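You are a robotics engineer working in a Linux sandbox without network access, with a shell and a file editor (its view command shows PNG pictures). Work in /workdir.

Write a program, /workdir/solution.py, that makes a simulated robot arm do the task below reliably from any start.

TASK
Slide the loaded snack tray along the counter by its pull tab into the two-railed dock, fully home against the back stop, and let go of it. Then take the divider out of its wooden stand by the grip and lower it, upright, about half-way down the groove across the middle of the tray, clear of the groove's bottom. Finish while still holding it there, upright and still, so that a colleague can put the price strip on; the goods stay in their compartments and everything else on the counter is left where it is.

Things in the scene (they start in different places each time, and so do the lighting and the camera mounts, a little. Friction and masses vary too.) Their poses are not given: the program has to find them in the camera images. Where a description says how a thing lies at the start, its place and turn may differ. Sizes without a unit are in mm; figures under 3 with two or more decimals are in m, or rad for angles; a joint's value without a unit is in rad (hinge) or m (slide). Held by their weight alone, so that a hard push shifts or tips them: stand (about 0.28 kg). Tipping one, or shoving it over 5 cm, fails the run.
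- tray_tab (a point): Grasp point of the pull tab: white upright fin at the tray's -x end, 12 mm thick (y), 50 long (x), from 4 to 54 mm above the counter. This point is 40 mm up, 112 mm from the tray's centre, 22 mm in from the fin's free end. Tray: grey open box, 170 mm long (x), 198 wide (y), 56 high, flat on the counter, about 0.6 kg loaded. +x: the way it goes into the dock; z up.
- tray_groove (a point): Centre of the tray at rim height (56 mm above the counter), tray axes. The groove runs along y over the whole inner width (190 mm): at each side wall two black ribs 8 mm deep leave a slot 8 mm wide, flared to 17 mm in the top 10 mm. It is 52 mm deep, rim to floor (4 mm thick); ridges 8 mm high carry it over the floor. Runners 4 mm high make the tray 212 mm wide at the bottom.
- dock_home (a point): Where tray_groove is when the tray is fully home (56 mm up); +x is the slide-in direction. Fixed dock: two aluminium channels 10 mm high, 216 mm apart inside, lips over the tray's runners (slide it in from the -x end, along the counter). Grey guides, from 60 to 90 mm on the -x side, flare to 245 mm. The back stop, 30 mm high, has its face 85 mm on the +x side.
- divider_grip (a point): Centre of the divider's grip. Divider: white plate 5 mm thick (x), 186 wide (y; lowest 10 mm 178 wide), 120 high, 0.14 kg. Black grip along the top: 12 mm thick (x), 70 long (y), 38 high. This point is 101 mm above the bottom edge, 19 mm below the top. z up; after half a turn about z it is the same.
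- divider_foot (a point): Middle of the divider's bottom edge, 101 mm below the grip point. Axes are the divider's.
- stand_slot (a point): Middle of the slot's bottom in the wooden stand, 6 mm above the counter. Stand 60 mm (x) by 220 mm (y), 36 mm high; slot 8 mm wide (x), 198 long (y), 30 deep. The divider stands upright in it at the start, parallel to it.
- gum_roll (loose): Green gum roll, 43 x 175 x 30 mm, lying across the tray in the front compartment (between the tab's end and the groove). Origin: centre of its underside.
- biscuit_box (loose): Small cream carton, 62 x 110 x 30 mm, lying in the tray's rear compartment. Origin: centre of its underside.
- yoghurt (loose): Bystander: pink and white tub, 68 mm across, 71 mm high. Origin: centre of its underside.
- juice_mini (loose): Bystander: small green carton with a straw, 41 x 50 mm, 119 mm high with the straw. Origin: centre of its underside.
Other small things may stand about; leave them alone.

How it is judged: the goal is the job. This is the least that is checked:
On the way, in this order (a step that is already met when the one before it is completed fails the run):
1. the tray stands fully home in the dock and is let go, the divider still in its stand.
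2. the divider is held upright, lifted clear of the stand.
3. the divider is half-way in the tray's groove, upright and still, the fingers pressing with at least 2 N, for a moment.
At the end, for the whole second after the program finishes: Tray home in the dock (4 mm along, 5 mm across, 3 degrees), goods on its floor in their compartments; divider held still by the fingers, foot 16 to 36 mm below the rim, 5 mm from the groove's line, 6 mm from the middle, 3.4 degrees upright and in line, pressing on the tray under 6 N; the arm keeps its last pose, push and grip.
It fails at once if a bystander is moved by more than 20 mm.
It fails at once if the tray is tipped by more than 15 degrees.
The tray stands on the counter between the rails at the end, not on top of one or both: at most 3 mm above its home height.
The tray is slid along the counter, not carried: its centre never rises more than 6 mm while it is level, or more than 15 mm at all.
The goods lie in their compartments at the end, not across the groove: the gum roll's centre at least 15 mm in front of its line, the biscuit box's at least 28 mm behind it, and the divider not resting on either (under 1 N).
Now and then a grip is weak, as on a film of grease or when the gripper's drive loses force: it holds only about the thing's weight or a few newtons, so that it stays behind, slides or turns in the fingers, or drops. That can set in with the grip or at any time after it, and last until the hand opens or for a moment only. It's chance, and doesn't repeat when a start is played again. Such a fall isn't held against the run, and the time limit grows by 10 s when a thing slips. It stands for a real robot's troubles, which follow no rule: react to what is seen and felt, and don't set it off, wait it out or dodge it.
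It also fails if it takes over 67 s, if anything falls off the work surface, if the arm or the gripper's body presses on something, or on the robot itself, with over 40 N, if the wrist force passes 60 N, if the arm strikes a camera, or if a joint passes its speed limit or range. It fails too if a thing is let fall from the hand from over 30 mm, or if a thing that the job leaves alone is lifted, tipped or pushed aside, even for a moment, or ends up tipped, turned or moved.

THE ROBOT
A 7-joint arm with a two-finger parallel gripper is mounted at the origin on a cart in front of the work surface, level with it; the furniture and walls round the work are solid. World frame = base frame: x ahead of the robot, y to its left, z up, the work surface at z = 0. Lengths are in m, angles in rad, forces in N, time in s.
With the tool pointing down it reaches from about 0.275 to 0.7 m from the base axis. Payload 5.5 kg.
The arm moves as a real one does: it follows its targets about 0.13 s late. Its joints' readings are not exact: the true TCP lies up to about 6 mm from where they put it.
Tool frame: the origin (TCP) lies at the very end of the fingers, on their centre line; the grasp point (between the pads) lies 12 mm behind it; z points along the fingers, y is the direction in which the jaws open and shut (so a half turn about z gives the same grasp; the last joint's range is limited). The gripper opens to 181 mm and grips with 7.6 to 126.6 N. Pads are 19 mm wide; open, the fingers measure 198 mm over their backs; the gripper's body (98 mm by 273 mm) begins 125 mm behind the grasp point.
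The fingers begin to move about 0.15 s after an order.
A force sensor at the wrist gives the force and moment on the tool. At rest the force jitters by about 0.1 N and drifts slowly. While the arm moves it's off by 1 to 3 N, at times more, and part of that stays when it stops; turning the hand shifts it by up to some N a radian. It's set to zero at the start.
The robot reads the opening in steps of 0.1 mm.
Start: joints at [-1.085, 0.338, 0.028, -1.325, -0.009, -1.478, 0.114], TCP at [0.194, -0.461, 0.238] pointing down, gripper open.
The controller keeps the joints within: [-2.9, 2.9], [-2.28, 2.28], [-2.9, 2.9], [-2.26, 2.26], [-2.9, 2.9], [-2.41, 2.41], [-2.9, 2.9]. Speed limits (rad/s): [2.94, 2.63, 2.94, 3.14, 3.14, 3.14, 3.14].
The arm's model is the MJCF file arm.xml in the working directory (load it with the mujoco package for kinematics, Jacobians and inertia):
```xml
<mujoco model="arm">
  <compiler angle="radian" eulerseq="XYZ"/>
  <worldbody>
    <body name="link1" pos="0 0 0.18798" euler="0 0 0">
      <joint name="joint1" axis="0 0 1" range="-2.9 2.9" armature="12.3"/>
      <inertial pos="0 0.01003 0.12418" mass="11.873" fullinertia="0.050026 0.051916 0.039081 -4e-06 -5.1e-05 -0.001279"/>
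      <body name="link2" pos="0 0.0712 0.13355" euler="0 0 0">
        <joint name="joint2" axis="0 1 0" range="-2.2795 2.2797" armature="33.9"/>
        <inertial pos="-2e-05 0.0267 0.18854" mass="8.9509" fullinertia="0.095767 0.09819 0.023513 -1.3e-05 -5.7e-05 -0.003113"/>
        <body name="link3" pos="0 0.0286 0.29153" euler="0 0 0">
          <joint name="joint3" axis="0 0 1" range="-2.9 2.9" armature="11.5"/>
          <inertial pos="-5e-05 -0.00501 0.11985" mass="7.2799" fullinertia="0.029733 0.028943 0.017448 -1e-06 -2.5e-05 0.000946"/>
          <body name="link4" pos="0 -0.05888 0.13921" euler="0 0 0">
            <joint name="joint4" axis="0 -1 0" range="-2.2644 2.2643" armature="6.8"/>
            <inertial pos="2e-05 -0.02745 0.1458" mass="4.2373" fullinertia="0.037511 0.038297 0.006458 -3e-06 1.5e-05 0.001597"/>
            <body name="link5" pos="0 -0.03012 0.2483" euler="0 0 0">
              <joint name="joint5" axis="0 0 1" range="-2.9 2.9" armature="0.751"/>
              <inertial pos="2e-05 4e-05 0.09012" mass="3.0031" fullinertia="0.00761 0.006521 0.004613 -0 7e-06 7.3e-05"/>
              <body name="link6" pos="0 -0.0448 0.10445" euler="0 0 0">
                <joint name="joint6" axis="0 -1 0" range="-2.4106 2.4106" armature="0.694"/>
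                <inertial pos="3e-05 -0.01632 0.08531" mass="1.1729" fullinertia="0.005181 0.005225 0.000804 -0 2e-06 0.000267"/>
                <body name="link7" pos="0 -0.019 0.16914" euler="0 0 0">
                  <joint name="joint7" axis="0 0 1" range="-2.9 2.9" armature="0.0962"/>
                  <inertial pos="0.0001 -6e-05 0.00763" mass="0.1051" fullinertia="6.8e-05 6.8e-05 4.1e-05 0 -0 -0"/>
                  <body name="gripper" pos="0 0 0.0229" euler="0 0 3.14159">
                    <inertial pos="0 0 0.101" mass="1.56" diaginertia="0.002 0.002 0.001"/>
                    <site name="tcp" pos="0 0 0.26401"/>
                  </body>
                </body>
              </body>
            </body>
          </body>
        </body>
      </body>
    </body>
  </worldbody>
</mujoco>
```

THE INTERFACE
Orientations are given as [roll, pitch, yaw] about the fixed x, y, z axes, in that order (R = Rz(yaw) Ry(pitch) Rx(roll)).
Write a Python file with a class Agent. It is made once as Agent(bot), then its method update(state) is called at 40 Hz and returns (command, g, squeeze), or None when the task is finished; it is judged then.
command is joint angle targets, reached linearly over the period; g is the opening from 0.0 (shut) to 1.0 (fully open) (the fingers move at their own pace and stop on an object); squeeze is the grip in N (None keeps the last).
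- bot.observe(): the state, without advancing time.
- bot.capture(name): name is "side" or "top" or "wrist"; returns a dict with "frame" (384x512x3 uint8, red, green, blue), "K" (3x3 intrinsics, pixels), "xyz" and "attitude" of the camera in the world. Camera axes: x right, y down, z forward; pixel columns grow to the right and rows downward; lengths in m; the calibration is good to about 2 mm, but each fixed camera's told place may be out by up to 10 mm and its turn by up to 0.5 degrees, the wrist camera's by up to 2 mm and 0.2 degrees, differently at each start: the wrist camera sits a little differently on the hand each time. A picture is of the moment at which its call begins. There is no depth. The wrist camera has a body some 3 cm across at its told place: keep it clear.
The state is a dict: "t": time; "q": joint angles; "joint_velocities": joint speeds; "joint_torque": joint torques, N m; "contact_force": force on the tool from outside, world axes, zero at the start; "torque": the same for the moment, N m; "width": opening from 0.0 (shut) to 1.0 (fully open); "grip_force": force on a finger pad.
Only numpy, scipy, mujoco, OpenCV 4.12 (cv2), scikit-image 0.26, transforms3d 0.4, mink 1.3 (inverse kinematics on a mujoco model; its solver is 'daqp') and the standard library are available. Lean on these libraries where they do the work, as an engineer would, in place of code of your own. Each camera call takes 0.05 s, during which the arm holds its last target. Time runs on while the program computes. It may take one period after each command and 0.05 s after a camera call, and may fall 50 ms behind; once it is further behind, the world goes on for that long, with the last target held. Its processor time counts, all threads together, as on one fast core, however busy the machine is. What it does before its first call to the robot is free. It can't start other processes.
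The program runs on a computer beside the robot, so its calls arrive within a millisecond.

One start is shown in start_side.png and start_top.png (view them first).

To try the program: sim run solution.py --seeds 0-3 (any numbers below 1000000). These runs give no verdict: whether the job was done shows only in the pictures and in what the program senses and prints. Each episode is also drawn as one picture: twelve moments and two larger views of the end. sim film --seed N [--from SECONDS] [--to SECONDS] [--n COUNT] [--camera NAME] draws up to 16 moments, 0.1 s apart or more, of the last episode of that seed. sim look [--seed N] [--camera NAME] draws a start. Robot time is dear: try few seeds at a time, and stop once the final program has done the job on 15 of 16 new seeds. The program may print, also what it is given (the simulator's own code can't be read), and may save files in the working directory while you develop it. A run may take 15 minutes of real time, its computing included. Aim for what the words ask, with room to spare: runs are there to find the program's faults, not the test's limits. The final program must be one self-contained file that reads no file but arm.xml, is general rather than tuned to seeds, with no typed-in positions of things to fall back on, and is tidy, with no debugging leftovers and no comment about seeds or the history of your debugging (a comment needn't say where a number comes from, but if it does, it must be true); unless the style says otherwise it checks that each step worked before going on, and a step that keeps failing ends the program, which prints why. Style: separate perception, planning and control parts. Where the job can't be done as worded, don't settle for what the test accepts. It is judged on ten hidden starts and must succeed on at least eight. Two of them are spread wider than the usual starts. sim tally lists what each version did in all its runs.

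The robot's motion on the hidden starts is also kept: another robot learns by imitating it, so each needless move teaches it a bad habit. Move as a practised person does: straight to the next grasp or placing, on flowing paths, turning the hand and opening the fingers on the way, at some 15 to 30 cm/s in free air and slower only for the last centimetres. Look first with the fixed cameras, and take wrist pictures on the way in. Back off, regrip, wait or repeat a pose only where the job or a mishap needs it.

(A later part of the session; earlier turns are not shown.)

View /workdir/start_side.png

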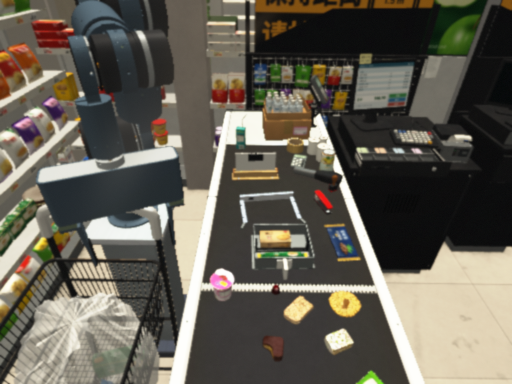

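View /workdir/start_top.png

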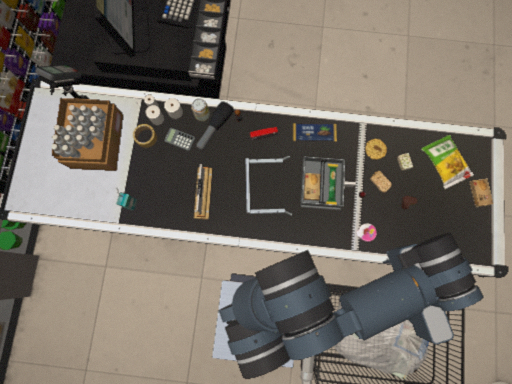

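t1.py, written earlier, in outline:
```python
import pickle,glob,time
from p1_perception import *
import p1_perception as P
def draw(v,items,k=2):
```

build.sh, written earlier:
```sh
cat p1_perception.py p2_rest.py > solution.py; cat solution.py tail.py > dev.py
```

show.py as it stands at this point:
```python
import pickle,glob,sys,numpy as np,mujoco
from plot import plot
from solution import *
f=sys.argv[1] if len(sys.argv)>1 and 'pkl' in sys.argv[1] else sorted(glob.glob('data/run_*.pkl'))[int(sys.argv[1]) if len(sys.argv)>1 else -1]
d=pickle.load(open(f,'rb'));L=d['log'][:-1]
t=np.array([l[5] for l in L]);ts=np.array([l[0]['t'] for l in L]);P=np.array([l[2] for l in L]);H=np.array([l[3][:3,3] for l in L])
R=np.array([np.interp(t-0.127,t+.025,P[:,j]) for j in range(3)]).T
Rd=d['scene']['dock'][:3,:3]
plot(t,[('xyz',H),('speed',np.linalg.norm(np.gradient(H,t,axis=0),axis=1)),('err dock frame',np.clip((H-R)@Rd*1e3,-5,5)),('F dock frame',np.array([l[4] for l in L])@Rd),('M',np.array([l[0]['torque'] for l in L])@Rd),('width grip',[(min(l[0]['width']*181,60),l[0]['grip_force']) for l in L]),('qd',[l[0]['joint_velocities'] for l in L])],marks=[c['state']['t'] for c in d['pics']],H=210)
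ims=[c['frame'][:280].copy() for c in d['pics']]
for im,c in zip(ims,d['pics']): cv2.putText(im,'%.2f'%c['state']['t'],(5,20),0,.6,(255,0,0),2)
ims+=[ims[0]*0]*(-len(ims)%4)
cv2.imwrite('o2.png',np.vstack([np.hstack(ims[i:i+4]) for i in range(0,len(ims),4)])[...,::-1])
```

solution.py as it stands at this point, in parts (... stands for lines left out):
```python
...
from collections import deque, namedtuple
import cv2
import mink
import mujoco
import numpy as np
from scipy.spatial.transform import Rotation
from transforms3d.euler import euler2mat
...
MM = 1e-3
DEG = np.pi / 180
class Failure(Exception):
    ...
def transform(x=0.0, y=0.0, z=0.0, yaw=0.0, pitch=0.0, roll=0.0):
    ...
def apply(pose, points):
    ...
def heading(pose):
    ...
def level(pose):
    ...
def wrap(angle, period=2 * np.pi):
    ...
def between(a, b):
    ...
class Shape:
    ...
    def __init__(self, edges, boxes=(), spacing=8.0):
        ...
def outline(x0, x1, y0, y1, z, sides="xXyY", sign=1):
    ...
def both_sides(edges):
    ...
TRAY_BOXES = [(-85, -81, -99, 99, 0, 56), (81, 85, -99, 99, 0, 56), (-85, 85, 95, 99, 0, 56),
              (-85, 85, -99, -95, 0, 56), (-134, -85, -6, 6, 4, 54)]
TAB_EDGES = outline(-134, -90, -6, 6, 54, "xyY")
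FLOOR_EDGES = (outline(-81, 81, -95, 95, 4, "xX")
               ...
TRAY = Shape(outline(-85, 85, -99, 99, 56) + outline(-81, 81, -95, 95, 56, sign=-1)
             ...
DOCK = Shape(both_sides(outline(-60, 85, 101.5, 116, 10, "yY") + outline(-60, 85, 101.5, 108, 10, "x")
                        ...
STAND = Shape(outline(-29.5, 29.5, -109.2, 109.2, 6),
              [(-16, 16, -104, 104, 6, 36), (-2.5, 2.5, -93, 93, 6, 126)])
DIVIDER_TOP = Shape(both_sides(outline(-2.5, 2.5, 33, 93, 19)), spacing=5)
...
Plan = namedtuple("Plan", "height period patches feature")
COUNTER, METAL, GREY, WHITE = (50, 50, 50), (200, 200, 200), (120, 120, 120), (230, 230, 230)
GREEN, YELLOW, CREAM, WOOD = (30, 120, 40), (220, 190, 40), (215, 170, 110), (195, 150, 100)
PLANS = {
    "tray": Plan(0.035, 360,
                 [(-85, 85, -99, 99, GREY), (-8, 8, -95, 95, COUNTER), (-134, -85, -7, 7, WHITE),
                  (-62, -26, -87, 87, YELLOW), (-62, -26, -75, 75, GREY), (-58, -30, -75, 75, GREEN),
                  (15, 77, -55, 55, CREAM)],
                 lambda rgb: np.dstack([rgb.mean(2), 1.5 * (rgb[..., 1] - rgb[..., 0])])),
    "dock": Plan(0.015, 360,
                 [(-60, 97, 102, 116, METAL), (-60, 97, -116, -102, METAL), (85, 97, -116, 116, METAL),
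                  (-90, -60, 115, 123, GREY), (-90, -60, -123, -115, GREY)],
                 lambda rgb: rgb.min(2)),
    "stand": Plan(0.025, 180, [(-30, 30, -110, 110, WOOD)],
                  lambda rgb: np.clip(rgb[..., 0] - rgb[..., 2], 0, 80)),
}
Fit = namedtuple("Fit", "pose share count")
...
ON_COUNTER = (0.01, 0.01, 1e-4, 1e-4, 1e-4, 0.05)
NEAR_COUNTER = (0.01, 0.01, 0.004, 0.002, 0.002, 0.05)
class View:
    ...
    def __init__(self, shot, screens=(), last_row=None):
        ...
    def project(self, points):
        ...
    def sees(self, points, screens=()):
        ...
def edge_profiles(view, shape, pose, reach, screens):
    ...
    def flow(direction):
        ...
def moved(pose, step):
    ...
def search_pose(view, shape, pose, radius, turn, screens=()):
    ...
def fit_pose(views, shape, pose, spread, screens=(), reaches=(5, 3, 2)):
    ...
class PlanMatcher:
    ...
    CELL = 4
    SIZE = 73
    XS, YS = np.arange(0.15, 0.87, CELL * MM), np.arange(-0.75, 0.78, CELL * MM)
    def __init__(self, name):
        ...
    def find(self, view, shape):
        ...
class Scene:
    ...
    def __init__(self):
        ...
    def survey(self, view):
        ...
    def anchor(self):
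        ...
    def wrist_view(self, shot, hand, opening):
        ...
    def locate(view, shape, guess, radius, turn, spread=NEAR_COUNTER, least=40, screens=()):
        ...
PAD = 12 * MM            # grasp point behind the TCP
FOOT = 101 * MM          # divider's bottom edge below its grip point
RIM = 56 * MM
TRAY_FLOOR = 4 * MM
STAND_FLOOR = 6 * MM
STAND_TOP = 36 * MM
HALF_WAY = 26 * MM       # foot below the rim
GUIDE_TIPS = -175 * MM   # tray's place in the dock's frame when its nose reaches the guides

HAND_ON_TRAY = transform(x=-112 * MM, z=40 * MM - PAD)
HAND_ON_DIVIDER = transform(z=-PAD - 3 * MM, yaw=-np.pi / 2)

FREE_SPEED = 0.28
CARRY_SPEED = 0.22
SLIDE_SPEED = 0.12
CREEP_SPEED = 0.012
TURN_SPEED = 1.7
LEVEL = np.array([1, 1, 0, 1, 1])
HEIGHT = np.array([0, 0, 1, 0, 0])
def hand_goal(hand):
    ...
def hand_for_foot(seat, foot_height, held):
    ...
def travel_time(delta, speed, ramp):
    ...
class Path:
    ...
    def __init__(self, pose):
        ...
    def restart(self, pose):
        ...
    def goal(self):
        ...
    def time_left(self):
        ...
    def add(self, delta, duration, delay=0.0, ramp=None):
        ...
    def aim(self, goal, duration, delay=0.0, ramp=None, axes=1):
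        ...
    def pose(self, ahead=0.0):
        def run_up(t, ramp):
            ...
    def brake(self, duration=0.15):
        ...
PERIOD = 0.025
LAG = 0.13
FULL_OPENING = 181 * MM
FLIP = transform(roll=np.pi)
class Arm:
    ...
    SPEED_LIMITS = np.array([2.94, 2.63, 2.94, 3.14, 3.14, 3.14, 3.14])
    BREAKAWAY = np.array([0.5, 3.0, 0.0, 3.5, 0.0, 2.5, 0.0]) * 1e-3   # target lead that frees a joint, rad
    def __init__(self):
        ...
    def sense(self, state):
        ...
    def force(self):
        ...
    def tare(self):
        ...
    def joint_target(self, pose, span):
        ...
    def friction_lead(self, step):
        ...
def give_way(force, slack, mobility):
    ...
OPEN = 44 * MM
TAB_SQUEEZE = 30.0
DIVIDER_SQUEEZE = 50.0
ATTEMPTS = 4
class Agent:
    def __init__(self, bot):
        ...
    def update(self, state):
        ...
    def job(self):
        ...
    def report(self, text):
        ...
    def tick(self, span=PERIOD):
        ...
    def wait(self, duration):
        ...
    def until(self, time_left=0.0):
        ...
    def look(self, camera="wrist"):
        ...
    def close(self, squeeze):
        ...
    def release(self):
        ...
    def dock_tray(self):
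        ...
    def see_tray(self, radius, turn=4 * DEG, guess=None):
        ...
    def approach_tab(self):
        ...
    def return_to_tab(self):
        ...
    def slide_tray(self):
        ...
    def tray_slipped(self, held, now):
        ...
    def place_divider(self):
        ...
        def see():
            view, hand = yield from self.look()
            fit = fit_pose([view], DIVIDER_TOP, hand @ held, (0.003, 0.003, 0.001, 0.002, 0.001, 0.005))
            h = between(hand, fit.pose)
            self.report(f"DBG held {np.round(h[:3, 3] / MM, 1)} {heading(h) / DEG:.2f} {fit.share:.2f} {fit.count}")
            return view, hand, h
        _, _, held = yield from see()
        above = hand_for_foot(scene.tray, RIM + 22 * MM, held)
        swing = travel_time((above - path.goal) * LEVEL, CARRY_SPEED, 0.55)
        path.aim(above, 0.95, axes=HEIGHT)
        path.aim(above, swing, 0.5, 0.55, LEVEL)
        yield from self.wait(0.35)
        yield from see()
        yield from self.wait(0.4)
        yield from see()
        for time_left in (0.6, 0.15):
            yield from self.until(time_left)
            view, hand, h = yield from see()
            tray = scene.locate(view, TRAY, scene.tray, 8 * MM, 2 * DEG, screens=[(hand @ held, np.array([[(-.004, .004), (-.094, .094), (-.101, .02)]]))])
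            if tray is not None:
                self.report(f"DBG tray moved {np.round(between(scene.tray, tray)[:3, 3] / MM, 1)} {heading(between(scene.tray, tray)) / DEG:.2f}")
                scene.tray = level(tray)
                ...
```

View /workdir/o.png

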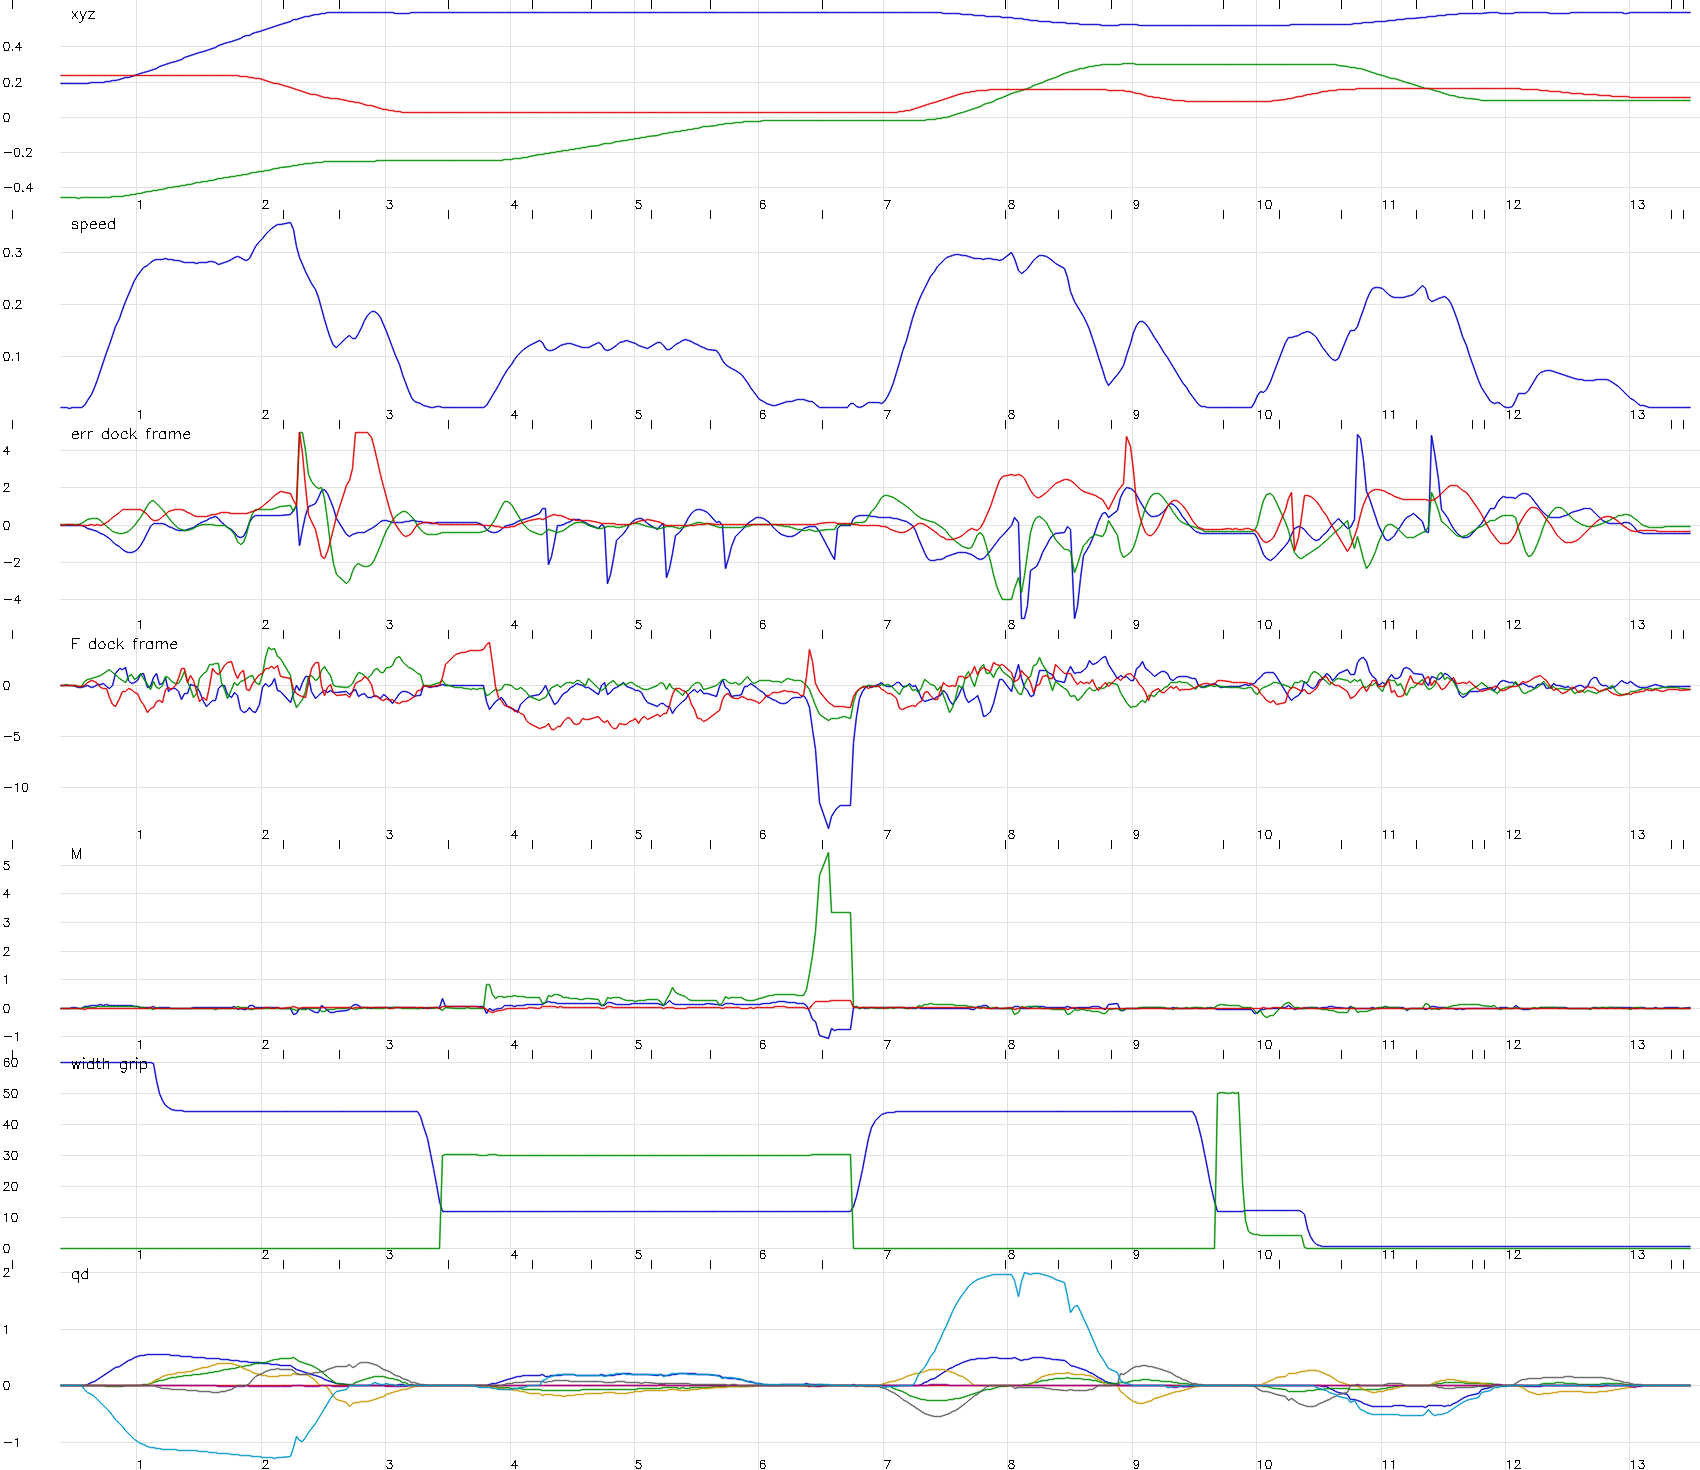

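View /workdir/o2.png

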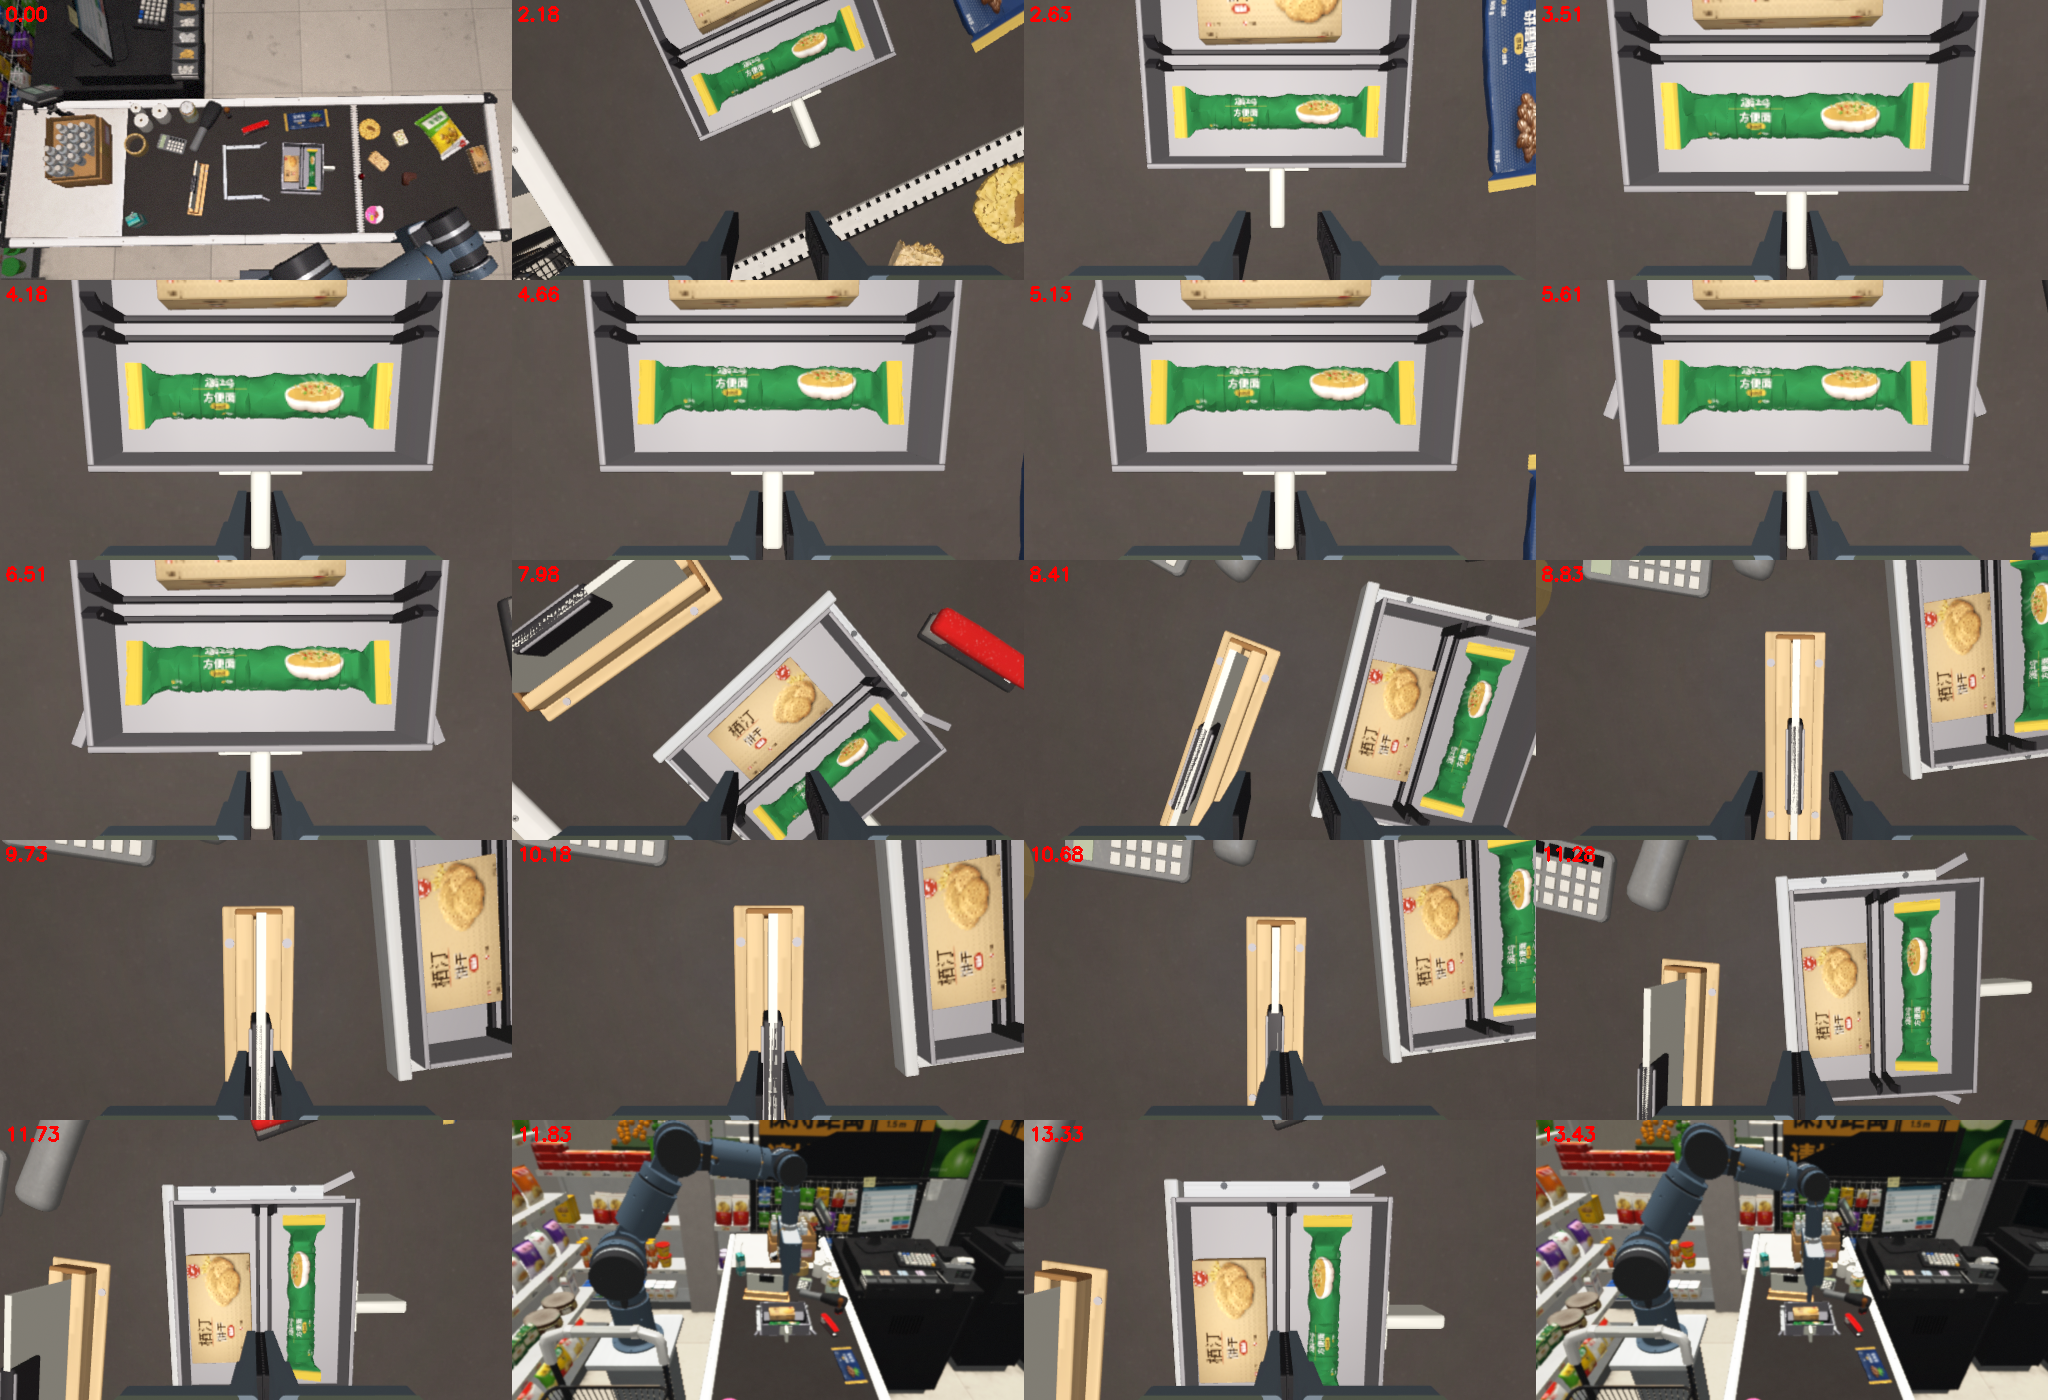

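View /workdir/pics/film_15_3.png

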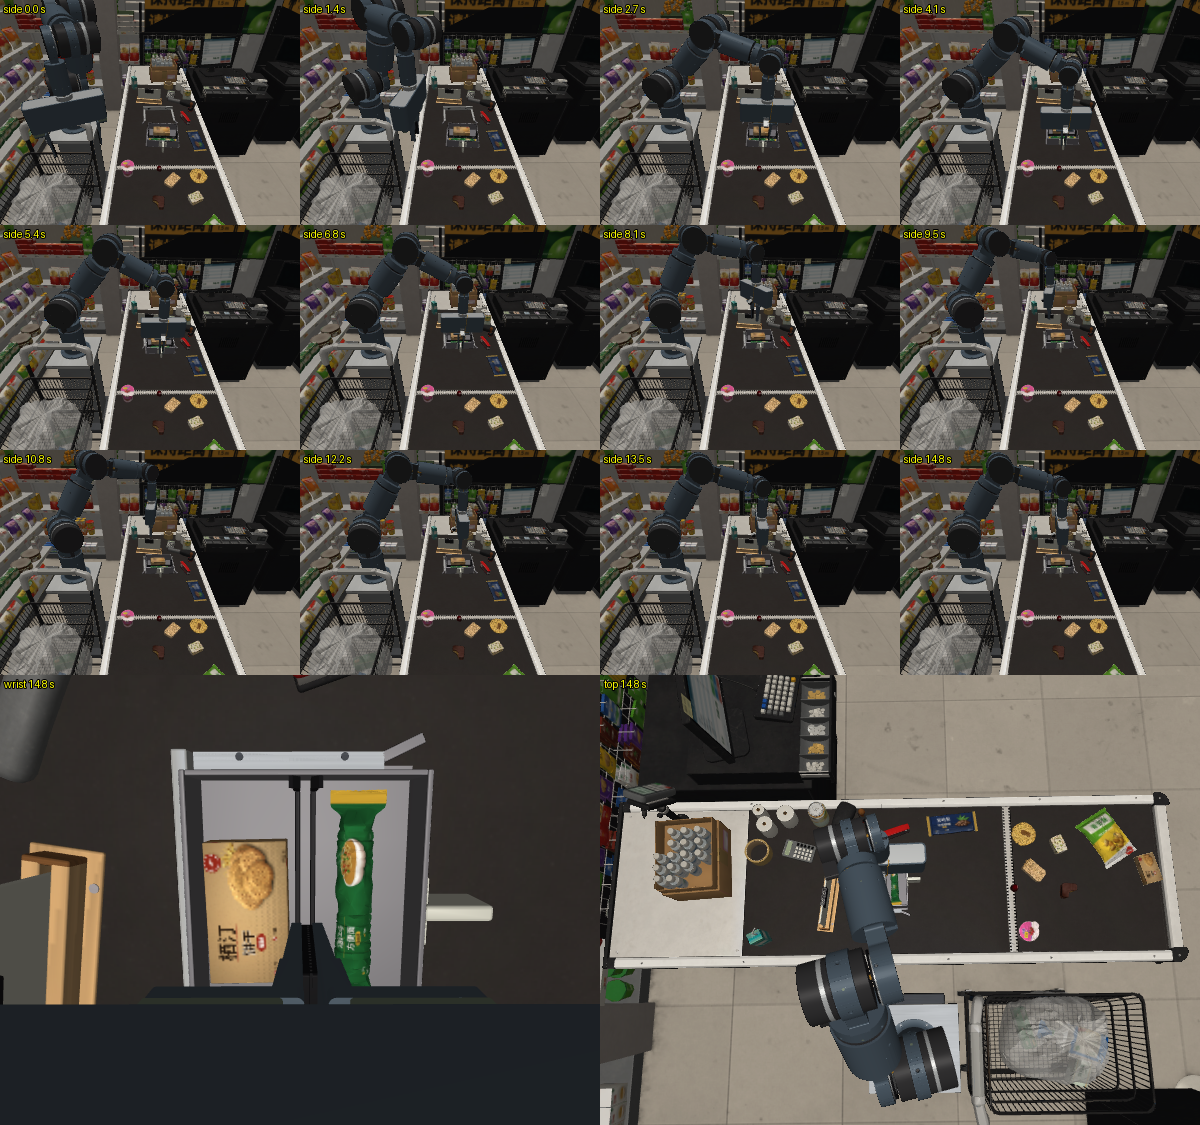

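```bash
cd /workdir; python - <<'E'
s=open('p2_rest.py').read()
s=s.replace('''        _, _, held = yield from see()
''','''        _, _, held = yield from see()
        yield from self.look("side")
''').replace('''        yield from self.wait(0.4)
        yield from see()
''','''        yield from self.wait(0.3)
        yield from self.look("side")
        yield from see()
        yield from self.look("side")
''').replace("-PAD - 3 * MM","-19 * MM")
open('p2_rest.py','w').write(s)
E
sh build.sh; sim run dev.py --seeds 4-5 && python show.py
cat > v.py <<'E'
from t1 import *
rows=[]
for f in sorted(glob.glob('data/run_*.pkl'))[-2:]:
    d=pickle.load(open(f,'rb'));S=[c for c in d['pics'] if c['name']=='side'];W=[c for c in d['pics'] if c['name']=='wrist'][-6:]
    rows.append(np.hstack([cv2.resize(c['frame'][110:240,210:310],None,fx=4,fy=4,interpolation=cv2.INTER_CUBIC) for c in S]))
    rows.append(np.hstack([cv2.resize(c['frame'][50:230,210:310],None,fx=4,fy=4,interpolation=cv2.INTER_CUBIC)[:,:333+2*(i==0)] for i,c in enumerate(W)]))
cv2.imwrite('o2.png',cv2.resize(np.vstack(rows),None,fx=.8,fy=.8,interpolation=cv2.INTER_AREA)[...,::-1])
E
python v.py
```

View /workdir/o2.png

View /workdir/o.png

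```text
seed 4: ran (6.27 s, 0.29 s of it while the program computed)
  peaks (forces smoothed over 0.04 s; joint_speed as a share of its limit): {'wrist_N': 6.22, 'joint_speed': 0.43}
  printed:
      4.1 s: DBG tray change [-4.  -0.2  0.4] -0.1
      4.1 s: the tab has slipped in the fingers
    stopped: the wrist camera does not find the tray
    data/run_1799218201279372681.pkl
seed 5: ran (16.54 s, 0.34 s of it while the program computed)
  peaks (forces smoothed over 0.04 s; joint_speed as a share of its limit): {'wrist_N': 34.44, 'joint_speed': 0.54}
  printed:
      4.1 s: DBG tray change [-0.  -0.6  0.1] -0.3
      4.6 s: DBG tray change [ 0.  -0.7 -1.8] -0.4
      5.1 s: DBG tray change [ 0.  -0.7 -1.7] -0.3
      5.6 s: DBG tray change [-0.  -0.7 -1.6] -0.3
      6.6 s: DBG blocked True short -1.5 -0.7 -0.4 centring 0.4
      6.6 s: the tray is against the back stop
      8.1 s: DBG home [-1.3 -0.8 -0.4] 0.1
      9.2 s: DBG stand [476.6 411.2  -1.2] [-0.1 -5.6  0.1]
      9.6 s: DBG stand [476.3 410.6  -3.1] [ 0.7  0.3 -0. ]
     10.5 s: DBG held [ 0.4 -0.1 19.3] 89.90 0.97 29
     11.1 s: DBG held [ 0.4 -0.1 19.5] 89.84 1.00 30
     11.6 s: DBG held [ 0.5 -0.1 19.2] 89.85 0.97 29
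     13.1 s: DBG held [ 0.3 -0.2 19.2] 89.89 0.97 29
     13.1 s: DBG tray moved [-3.6 -0.6 -1.6] -0.07
     13.5 s: DBG held [ 0.3 -0.3 19.1] 89.91 0.97 29
     13.5 s: DBG tray moved [ 0.7 -0.1  0.9] 0.06
     15.1 s: DBG held [ 0.3 -0.  18.8] 89.81 0.87 26
     15.2 s: DBG final [-0.3 -0.  29.7] F [ 0.4  0.2 -0.2]
    data/run_1799218201273822193.pkl
seed 4 drawn, picture: /workdir/pics/film_17_4.png
seed 5 drawn, picture: /workdir/pics/film_17_5.png
2 run
Traceback (most recent call last):
  File "/workdir/v.py", line 5, in <module>
    rows.append(np.hstack([cv2.resize(c['frame'][110:240,210:310],None,fx=4,fy=4,interpolation=cv2.INTER_CUBIC) for c in S]))
                ~~~~~~~~~^^^^^^^^^^^^^^^^^^^^^^^^^^^^^^^^^^^^^^^^^^^^^^^^^^^^^^^^^^^^^^^^^^^^^^^^^^^^^^^^^^^^^^^^^^^^^^^^^^^
ValueError: need at least one array to concatenate
```

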